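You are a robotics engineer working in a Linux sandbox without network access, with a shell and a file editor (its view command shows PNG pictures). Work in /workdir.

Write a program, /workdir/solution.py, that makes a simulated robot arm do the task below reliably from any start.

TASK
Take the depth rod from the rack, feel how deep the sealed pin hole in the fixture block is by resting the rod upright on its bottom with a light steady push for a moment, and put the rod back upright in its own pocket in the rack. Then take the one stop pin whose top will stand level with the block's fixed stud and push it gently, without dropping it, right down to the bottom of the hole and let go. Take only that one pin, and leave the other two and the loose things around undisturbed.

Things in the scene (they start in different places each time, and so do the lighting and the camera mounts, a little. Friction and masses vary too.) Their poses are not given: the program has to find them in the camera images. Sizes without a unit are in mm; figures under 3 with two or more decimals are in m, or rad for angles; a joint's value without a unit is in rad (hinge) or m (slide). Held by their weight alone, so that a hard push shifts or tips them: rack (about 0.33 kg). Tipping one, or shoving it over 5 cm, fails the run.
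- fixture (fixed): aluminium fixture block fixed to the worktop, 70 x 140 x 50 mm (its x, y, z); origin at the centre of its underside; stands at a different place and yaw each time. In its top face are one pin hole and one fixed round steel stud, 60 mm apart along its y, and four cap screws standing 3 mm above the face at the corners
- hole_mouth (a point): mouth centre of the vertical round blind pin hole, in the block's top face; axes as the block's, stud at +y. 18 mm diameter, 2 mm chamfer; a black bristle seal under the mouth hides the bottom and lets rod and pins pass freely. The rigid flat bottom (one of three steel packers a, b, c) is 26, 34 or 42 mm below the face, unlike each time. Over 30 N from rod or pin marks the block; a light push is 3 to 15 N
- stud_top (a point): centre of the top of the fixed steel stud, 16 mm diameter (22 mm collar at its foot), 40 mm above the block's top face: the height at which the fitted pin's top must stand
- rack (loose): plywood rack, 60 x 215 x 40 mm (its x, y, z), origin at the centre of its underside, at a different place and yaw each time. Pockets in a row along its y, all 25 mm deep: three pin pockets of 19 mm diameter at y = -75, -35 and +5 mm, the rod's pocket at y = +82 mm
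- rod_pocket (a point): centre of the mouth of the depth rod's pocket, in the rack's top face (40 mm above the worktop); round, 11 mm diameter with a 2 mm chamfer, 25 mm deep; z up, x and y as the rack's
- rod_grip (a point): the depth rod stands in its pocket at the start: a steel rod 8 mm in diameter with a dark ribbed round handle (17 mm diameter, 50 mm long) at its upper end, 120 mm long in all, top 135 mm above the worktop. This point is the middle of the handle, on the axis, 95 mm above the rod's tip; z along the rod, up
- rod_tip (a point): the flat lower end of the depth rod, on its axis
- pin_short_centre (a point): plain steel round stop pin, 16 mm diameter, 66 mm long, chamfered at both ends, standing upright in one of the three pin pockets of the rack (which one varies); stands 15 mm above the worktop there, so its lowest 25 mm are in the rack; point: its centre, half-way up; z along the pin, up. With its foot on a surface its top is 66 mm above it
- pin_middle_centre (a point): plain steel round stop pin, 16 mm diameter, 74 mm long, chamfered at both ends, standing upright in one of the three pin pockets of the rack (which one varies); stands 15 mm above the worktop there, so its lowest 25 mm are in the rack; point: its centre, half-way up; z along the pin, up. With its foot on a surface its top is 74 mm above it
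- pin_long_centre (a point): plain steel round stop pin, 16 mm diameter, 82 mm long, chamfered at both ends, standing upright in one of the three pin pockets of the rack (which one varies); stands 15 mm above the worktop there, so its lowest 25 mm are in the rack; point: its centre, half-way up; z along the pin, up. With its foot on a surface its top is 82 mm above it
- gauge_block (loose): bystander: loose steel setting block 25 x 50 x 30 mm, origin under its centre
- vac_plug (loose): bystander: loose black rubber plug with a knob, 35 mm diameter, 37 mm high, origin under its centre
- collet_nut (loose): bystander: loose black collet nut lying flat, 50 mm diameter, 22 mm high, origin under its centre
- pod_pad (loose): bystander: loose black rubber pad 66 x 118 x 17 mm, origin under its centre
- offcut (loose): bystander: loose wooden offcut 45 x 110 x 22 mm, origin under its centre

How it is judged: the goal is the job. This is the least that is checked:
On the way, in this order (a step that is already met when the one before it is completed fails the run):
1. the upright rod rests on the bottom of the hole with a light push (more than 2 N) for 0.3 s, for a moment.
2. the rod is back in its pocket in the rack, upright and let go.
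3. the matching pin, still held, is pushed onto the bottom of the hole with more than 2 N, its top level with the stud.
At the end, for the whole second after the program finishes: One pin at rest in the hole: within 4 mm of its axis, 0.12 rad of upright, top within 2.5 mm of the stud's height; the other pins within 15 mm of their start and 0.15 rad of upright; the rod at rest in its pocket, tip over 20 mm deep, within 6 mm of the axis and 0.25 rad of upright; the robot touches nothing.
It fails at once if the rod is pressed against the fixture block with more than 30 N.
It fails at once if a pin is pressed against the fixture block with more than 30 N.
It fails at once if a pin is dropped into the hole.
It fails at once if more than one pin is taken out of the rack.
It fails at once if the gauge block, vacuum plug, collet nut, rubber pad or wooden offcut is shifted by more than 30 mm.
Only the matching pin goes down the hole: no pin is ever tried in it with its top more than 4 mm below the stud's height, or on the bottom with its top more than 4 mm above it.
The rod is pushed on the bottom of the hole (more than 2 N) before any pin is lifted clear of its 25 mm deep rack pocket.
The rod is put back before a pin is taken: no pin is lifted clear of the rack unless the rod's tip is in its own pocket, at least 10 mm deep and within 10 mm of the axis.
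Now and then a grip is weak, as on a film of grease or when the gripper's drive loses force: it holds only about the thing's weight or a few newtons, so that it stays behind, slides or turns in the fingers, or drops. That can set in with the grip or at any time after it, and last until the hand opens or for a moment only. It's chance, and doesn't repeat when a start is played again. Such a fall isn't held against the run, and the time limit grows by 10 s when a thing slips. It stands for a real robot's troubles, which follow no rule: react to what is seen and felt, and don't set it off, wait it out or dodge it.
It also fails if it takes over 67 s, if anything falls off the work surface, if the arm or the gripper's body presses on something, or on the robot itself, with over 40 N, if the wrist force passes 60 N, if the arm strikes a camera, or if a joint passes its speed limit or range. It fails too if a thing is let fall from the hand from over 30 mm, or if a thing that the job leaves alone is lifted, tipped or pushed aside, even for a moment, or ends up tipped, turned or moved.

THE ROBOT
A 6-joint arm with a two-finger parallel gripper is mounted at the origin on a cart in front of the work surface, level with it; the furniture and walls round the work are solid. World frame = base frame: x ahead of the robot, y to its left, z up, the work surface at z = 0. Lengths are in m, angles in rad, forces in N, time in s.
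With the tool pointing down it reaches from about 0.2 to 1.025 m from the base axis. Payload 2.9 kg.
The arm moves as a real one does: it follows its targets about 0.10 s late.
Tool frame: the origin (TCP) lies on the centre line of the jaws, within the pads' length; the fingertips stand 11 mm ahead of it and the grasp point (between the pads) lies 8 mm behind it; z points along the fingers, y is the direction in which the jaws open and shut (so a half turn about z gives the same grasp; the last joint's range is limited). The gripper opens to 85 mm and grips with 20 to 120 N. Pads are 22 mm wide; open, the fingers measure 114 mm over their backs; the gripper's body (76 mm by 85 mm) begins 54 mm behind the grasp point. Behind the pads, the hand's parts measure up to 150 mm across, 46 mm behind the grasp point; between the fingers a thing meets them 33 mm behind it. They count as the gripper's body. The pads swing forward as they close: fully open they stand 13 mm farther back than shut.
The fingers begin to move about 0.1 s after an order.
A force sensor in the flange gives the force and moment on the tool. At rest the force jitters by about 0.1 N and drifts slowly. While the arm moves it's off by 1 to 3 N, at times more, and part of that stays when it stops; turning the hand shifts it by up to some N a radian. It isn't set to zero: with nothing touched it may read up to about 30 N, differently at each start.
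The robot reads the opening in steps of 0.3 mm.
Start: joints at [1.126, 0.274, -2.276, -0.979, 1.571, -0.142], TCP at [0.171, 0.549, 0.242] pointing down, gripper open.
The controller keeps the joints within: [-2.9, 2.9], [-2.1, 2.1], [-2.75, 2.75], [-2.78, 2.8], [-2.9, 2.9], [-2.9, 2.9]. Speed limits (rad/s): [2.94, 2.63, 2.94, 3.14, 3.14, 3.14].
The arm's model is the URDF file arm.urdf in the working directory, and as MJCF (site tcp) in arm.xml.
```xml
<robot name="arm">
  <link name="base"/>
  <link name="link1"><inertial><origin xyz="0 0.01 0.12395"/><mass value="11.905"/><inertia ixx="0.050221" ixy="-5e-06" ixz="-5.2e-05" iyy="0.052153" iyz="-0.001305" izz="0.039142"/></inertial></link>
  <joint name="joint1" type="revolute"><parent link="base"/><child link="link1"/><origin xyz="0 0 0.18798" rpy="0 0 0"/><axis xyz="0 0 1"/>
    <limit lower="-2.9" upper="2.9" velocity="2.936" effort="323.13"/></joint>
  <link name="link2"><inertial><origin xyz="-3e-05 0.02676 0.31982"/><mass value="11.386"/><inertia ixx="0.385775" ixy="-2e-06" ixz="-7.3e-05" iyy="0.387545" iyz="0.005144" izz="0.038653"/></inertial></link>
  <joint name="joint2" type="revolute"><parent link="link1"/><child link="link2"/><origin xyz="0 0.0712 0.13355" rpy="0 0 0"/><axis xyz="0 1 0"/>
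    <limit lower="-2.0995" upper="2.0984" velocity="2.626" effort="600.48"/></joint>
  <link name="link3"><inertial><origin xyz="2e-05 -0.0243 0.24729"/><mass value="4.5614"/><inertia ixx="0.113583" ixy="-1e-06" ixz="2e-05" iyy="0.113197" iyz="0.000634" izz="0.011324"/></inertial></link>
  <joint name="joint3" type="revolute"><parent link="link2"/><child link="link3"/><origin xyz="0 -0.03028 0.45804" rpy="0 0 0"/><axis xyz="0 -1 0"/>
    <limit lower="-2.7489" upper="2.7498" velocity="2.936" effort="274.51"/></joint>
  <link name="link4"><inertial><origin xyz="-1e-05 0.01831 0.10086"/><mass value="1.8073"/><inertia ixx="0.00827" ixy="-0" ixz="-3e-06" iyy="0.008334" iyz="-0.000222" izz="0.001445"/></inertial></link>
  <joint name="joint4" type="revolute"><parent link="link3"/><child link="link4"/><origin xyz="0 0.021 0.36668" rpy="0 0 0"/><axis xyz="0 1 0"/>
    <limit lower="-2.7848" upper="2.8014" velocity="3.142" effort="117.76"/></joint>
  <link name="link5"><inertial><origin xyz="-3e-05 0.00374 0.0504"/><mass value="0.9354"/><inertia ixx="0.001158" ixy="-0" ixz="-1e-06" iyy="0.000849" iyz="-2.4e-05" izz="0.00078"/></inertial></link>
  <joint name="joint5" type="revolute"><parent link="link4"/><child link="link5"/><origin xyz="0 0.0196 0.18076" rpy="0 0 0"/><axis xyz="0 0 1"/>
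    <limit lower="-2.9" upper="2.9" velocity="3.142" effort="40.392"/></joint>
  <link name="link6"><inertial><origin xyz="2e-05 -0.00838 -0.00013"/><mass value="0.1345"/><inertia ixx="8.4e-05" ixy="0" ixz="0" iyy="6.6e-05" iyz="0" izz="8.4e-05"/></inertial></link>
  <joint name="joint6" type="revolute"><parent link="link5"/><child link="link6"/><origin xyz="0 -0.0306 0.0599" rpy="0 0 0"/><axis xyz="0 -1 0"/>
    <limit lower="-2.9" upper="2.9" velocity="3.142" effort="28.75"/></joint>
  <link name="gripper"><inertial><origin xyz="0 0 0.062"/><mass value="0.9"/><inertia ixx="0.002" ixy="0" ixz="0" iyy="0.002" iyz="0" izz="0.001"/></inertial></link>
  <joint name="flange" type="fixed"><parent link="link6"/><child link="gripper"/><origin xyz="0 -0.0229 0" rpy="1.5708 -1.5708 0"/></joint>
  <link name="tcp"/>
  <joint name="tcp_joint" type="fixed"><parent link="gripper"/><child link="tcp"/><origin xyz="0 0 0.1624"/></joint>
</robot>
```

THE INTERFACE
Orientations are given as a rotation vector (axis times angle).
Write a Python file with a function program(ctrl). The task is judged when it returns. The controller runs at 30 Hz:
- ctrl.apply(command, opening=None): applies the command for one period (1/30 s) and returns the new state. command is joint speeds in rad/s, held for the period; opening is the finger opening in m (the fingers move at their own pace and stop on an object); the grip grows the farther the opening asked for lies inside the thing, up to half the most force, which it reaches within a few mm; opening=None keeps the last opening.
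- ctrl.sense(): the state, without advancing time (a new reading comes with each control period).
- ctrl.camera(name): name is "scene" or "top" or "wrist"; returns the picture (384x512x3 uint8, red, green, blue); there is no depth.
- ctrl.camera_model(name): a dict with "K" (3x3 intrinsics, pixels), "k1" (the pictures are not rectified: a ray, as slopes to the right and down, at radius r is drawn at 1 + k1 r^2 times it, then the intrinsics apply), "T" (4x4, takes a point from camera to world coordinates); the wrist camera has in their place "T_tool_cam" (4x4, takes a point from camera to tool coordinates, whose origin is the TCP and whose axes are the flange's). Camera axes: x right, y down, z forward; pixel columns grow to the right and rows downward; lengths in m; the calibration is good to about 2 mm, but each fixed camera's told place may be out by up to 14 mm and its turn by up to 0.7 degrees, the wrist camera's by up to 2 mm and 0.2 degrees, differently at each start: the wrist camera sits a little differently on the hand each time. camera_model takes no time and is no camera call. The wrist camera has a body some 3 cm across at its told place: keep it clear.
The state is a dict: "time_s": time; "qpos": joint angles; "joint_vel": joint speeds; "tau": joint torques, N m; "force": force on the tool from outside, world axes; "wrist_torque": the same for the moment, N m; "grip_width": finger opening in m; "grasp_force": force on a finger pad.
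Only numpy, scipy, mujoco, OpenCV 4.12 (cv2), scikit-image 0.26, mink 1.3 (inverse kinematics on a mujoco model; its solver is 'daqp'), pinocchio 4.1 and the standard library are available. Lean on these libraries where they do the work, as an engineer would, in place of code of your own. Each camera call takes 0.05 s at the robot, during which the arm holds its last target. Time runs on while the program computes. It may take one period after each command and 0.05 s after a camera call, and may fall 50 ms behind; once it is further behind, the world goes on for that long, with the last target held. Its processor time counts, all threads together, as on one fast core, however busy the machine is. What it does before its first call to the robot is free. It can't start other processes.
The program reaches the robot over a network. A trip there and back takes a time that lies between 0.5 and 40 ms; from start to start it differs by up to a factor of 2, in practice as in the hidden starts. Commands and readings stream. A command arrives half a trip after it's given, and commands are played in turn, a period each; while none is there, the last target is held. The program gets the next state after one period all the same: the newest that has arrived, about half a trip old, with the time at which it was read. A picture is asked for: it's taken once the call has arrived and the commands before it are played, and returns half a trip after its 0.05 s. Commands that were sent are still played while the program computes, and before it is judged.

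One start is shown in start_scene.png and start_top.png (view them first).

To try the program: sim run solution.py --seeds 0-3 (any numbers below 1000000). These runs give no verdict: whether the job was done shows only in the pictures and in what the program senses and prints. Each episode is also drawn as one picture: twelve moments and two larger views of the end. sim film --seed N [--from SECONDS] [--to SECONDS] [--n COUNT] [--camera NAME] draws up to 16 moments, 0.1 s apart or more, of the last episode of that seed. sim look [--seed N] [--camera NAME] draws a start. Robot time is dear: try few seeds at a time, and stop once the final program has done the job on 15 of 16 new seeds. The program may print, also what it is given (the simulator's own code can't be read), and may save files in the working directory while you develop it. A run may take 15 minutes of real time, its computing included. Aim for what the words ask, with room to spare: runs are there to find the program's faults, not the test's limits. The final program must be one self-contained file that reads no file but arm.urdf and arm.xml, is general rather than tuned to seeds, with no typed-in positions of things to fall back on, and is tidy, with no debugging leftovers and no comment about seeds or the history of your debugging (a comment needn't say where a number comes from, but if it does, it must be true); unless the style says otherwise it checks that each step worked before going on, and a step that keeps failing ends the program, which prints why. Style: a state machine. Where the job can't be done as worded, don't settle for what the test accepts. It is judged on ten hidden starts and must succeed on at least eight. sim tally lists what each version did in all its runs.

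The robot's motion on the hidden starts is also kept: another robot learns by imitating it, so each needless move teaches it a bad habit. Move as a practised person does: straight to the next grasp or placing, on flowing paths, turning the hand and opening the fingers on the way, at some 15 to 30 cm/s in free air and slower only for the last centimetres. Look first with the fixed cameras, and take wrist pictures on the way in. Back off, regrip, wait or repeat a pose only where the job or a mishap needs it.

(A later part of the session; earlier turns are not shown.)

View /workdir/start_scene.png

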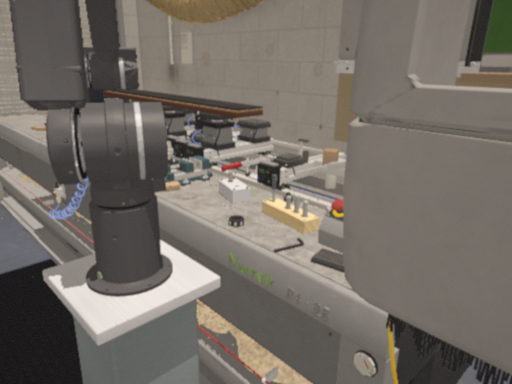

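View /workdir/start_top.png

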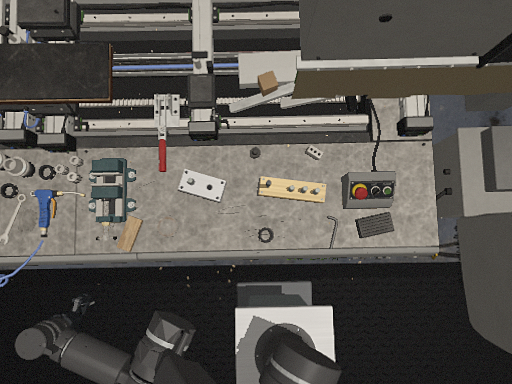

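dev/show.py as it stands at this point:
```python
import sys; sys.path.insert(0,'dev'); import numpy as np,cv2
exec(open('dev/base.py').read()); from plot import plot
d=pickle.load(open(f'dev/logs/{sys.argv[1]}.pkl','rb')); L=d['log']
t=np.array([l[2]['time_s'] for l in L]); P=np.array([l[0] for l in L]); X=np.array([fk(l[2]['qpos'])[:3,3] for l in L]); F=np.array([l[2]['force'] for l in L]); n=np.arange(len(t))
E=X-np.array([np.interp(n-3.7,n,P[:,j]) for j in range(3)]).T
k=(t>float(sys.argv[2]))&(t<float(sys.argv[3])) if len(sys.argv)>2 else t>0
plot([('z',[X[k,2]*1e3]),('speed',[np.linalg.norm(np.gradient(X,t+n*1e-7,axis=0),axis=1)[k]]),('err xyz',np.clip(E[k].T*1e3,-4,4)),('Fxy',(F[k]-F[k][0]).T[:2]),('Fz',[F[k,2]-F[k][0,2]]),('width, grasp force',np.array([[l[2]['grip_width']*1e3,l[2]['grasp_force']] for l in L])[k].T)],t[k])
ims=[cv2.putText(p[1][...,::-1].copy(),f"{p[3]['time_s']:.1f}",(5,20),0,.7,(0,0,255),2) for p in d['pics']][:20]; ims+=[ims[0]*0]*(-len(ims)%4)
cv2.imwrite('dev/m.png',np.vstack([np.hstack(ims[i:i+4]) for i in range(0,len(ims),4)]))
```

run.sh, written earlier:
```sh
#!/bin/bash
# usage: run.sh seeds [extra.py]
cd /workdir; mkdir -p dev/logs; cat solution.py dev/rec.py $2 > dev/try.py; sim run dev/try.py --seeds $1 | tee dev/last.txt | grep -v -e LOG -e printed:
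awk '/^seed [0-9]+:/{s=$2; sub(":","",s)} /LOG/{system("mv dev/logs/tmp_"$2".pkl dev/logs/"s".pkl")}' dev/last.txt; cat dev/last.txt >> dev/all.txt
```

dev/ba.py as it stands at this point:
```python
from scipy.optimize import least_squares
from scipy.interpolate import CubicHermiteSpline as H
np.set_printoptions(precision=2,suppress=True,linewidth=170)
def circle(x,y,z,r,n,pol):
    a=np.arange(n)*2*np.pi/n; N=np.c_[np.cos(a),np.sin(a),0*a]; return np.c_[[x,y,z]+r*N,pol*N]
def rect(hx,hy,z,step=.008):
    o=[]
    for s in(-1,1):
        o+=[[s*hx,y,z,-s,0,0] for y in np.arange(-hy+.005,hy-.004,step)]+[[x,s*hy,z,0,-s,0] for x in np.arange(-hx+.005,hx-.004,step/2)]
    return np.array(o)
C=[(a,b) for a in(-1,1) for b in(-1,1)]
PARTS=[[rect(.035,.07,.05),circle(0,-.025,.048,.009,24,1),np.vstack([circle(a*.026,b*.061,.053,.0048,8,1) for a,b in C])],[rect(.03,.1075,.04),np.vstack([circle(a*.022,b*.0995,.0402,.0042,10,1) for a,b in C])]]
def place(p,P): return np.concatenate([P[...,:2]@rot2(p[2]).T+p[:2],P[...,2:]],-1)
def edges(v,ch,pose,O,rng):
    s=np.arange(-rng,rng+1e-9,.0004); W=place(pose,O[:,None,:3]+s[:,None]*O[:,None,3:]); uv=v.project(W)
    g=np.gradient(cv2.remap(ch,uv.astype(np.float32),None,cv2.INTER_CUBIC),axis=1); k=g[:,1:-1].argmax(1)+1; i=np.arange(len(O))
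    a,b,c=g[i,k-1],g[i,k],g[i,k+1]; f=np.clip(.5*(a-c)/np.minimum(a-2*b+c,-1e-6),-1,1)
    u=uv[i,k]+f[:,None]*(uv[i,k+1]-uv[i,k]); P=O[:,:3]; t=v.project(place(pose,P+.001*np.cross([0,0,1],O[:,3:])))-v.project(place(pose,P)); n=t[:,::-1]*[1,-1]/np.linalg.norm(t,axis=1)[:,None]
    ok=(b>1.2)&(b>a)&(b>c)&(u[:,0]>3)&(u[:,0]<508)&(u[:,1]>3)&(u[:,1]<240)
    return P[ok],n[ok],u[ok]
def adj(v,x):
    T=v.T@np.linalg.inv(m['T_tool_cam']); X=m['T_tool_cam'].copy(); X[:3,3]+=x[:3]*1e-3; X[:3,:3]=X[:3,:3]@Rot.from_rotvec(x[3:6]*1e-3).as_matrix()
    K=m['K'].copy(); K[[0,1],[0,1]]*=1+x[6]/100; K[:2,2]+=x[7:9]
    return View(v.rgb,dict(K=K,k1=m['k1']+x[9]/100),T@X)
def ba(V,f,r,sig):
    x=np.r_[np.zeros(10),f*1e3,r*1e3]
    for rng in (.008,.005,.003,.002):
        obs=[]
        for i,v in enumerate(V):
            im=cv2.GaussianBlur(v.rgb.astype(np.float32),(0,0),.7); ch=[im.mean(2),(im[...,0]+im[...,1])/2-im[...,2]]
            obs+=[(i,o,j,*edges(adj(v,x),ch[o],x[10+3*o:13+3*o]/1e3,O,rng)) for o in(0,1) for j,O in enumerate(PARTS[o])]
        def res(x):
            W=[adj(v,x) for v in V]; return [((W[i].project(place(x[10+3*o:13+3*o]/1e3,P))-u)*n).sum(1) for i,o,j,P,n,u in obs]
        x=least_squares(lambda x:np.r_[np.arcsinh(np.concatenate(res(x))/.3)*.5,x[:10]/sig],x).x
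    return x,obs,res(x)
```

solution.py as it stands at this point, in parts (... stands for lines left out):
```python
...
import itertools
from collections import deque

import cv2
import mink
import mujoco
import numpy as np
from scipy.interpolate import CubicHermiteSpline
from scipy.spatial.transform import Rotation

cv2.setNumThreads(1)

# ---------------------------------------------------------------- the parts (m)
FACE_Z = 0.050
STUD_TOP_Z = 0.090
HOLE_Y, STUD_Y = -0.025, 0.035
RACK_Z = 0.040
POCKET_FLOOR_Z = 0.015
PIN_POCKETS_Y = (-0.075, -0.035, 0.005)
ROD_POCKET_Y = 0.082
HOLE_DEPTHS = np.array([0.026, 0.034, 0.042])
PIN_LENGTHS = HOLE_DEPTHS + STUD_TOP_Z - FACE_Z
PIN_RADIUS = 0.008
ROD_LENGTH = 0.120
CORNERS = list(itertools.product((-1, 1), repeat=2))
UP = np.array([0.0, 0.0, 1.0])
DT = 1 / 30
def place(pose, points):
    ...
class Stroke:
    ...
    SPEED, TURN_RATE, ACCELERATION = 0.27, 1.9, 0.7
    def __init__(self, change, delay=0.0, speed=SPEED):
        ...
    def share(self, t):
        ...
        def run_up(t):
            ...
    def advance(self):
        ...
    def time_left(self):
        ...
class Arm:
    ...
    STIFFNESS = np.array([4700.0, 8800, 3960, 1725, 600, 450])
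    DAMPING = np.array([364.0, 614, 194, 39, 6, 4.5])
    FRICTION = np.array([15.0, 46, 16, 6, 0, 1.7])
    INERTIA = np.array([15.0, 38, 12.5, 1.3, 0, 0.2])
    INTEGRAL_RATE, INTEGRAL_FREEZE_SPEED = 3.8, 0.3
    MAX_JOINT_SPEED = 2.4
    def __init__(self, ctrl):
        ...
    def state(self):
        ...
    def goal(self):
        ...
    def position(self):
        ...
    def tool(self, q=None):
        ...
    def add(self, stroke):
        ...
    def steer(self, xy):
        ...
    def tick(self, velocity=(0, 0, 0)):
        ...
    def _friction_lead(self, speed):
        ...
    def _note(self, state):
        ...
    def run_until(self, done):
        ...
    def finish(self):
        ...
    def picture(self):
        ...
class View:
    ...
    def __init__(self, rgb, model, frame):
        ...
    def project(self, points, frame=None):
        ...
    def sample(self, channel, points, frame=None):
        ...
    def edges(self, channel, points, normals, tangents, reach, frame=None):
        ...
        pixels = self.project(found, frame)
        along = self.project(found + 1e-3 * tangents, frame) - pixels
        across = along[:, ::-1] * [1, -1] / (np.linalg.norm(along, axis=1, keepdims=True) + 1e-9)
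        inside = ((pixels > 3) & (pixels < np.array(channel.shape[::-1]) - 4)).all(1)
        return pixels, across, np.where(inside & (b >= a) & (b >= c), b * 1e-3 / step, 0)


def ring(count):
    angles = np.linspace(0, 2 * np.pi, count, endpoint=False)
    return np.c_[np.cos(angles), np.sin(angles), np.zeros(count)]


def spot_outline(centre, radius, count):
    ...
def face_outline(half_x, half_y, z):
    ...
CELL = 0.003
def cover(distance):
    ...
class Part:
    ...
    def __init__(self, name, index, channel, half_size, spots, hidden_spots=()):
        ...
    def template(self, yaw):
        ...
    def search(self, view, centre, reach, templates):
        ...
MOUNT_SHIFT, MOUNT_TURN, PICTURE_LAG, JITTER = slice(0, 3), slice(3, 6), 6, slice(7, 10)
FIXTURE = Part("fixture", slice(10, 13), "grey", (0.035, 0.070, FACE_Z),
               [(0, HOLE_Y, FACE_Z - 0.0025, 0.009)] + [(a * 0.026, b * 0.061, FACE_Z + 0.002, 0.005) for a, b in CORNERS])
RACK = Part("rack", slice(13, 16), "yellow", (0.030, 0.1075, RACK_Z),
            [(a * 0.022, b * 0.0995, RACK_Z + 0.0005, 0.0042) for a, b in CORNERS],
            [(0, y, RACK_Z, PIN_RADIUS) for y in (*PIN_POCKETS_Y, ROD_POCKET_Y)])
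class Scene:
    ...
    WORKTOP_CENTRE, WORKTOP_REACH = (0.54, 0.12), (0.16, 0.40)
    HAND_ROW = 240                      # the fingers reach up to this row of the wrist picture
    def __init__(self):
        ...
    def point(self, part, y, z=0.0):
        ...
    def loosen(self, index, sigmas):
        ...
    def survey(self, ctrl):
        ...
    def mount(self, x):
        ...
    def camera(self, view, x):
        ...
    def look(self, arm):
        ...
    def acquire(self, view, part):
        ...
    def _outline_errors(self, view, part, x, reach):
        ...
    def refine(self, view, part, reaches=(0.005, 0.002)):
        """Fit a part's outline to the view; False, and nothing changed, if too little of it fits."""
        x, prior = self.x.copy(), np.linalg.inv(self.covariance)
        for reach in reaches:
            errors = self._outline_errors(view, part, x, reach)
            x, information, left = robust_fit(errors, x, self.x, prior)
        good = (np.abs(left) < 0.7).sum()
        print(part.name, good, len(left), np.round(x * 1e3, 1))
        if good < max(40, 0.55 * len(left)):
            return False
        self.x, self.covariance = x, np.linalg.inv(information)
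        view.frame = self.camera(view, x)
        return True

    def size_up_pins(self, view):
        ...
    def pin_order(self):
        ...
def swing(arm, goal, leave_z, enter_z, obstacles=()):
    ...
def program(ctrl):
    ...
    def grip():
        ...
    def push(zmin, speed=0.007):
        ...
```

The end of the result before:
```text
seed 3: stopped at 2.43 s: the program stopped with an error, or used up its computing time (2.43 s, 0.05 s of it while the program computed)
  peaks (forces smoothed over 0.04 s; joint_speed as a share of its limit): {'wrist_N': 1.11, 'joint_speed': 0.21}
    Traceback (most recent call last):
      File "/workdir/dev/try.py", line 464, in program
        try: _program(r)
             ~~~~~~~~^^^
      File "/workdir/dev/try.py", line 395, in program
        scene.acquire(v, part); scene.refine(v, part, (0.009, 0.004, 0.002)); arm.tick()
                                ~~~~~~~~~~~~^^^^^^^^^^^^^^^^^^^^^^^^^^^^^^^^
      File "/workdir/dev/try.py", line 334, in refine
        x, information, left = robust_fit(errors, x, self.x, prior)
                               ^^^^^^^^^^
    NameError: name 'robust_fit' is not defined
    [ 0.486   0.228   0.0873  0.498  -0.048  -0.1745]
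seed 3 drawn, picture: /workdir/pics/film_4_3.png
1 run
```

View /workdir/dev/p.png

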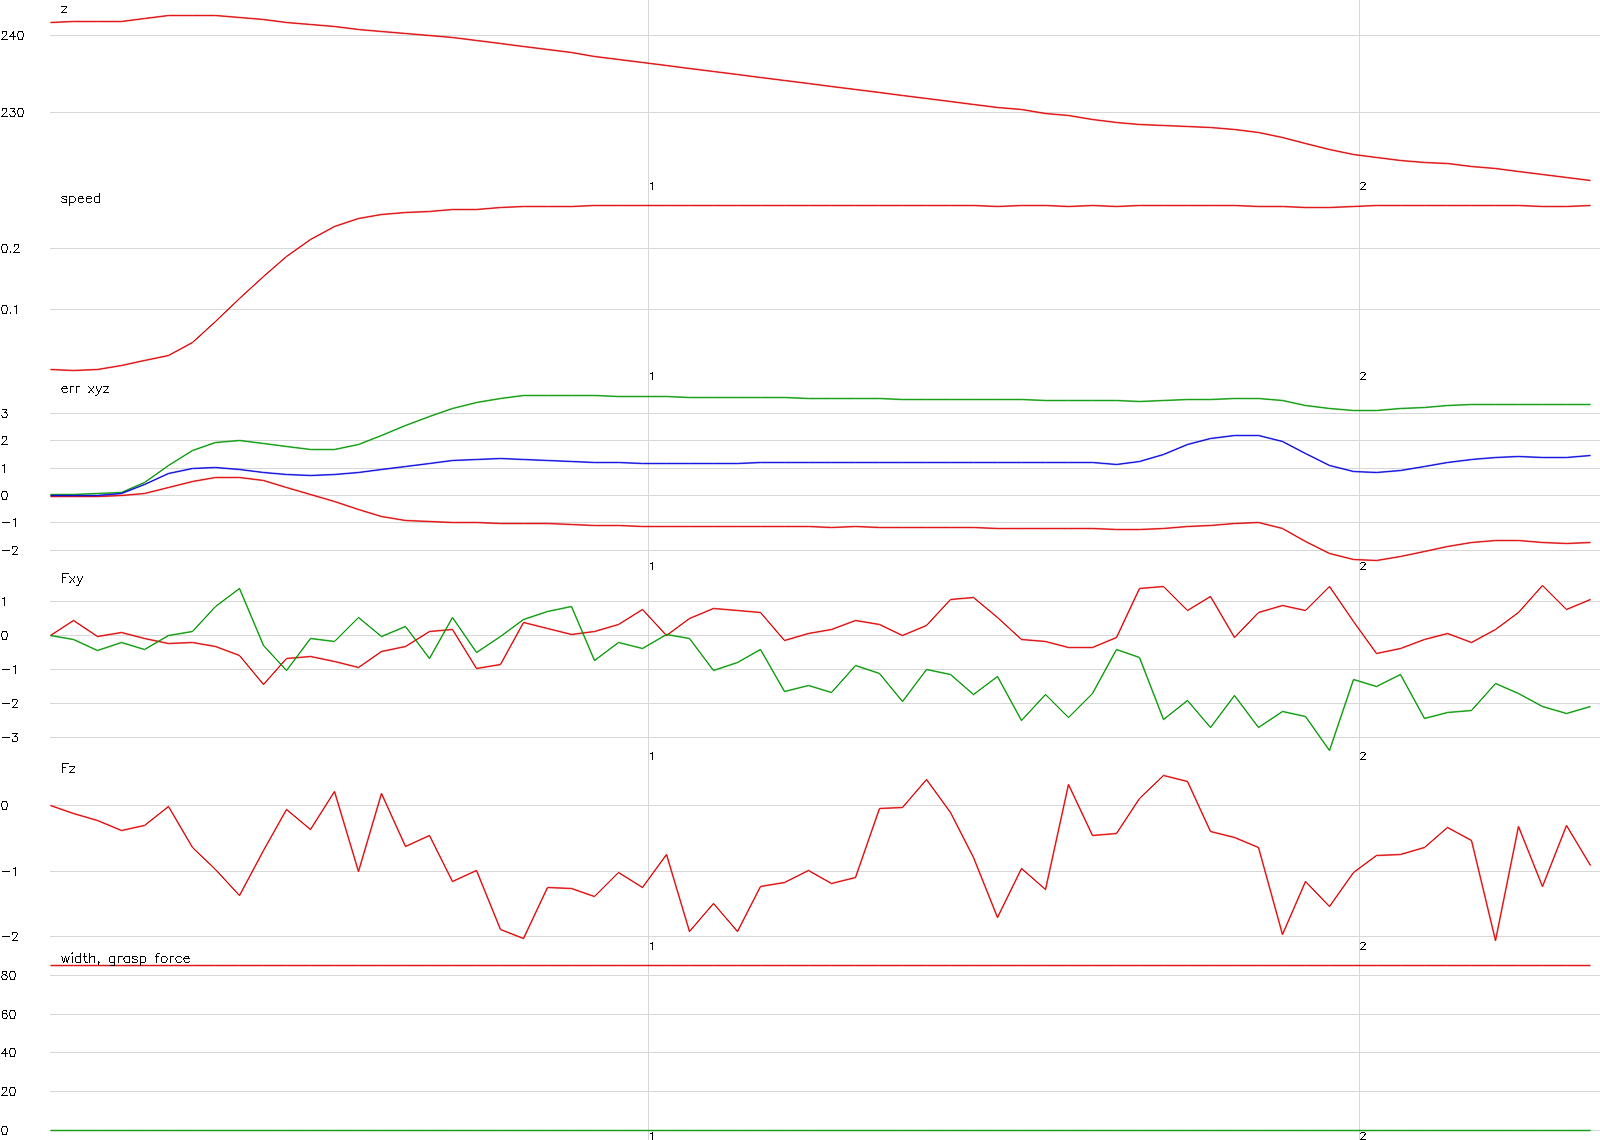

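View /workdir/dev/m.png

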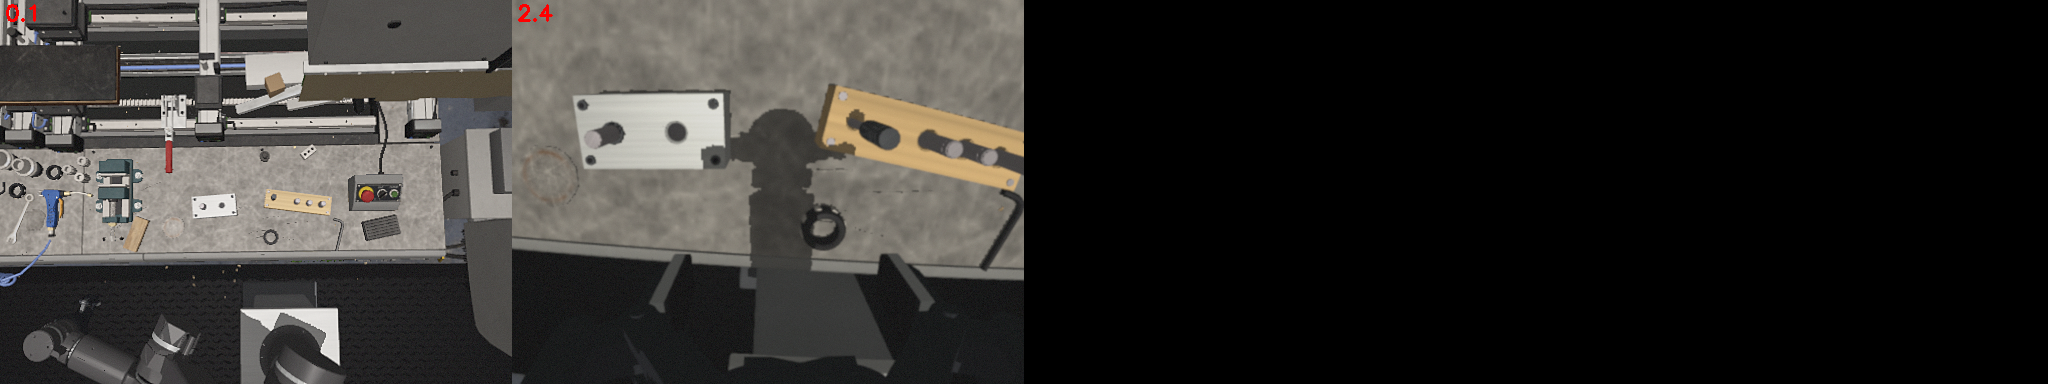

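```bash
cd /workdir; python - <<'E'
s=open('solution.py').read()
s=s.replace('''def ring(count):''','''def robust_fit(errors, guess, mean, covariance):
    """Fit parameters to errors in pixels, some of them outliers, and to a Gaussian prior.
    Returns the parameters and their covariance."""
    whiten = np.linalg.inv(np.linalg.cholesky(covariance))

    def residuals(x):
        e = errors(x) / 0.5
        return np.r_[0.7 * np.sign(e) * np.sqrt(np.log1p(e * e)), whiten @ (x - mean)]

    fit = least_squares(residuals, guess, x_scale=np.sqrt(covariance.diagonal()), ftol=3e-3, max_nfev=8)
    return fit.x, np.linalg.inv(fit.jac.T @ fit.jac)


def ring(count):''').replace("from scipy.spatial","from scipy.optimize import least_squares\nfrom scipy.spatial")
s=s.replace("x, prior = self.x.copy(), np.linalg.inv(self.covariance)","x = self.x").replace("x, information, left = robust_fit(errors, x, self.x, prior)","x, covariance = robust_fit(errors, x, self.x, self.covariance)\n        left = errors(x)").replace("x, np.linalg.inv(information)","x, covariance")
s=s.replace("< 0.085)","< 0.05)")
open('solution.py','w').write(s)
E
dev/run.sh 3; python dev/show.py 3
```

View /workdir/dev/p.png

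View /workdir/dev/m.png

```text
seed 3: ran (22.56 s, 0.05 s of it while the program computed)
  peaks (forces smoothed over 0.04 s; joint_speed as a share of its limit): {'wrist_N': 24.95, 'joint_speed': 0.66}
    [ 0.486   0.228   0.0873  0.498  -0.048  -0.1745]
    fixture 131 134 [  -0.    -0.1    1.3    3.4    0.5    0.1   -0.2   -0.     0.    -0.   486.3  238.3   64.3  498.   -48.  -174.5]
    rack 92 95 [  -0.1    0.     1.9    3.7   -2.1   -0.6    0.6   -0.    -0.    -0.   486.6  238.7   64.   496.   -34.2 -138.5]
    fixture 46 49 [  -0.3   -0.     1.8    5.    -2.    -0.8    8.1   -0.     0.    -0.   488.7  236.8   59.4  496.8  -36.2 -143. ]
    rack 82 88 [  -0.2   -0.2    1.6    5.9   -2.    -0.6    8.     0.    -0.     0.6  488.8  237.3   59.3  496.9  -35.6 -142.8]
    [[0.7343 0.558  0.8852]
     [0.9955 0.3246 0.419 ]
     [0.5585 0.9854 0.5665]] ((2, 0, 1), np.float64(0.7274405360221863))
    rack 32 37 [  -0.1   -0.2    1.7    5.2   -2.    -0.7    7.9    0.    -0.    -0.   488.7  237.4   59.4  496.8  -35.6 -142.7]
    rack 48 56 [  -0.1   -0.2    1.9    3.5   -1.9    0.2    7.7    0.2    0.    -0.8  488.3  237.4   58.7  496.1  -35.5 -143.2]
    fixture 96 115 [  -0.1   -0.4    1.8    3.5   -1.    -2.8    7.7    0.1   -0.3    0.   487.6  237.3   61.3  496.3  -35.6 -140. ]
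    depth 0.03387943396125137
    rack 76 87 [  -0.2   -0.4    1.7    4.9   -1.    -2.4    7.5    0.     0.    -0.1  488.   237.3   61.   496.6  -35.6 -139.7]
    pocket -1.0866971753842325e-06
    rack 47 56 [   0.8   -0.9    1.8    4.8   -0.7   -2.6    7.8   -0.     0.    -0.1  489.   237.5   61.1  497.6  -35.4 -139.8]
    rack 37 48 [   0.9   -1.1    1.9    4.3   -0.3   -2.8    7.9   -0.1    0.    -0.   489.   237.5   61.3  497.7  -35.4 -139.9]
    rack 49 56 [   0.8   -0.9    1.8    4.4   -0.4   -2.8    7.9    0.1   -0.    -0.   488.9  237.5   61.2  497.6  -35.4 -140. ]
    fixture 78 91 [   0.2   -1.1    1.5    5.2   -0.1   -6.2    8.     0.1   -1.    -0.5  487.8  238.    64.7  497.4  -35.4 -136.6]
    fixture 73 82 [  -0.2   -1.1    1.4    6.    -0.2   -6.4    8.     0.1   -0.6   -0.2  487.6  238.2   65.   497.3  -35.4 -136.4]
    pin top 0.1239951744399462
    fixture 104 120 [   0.3   -1.2    1.6    3.7    0.1   -6.8    7.9    0.2   -0.3   -0.2  487.5  238.4   65.5  497.3  -35.3 -135.9]
seed 3 drawn, picture: /workdir/pics/film_5_3.png
1 run
```

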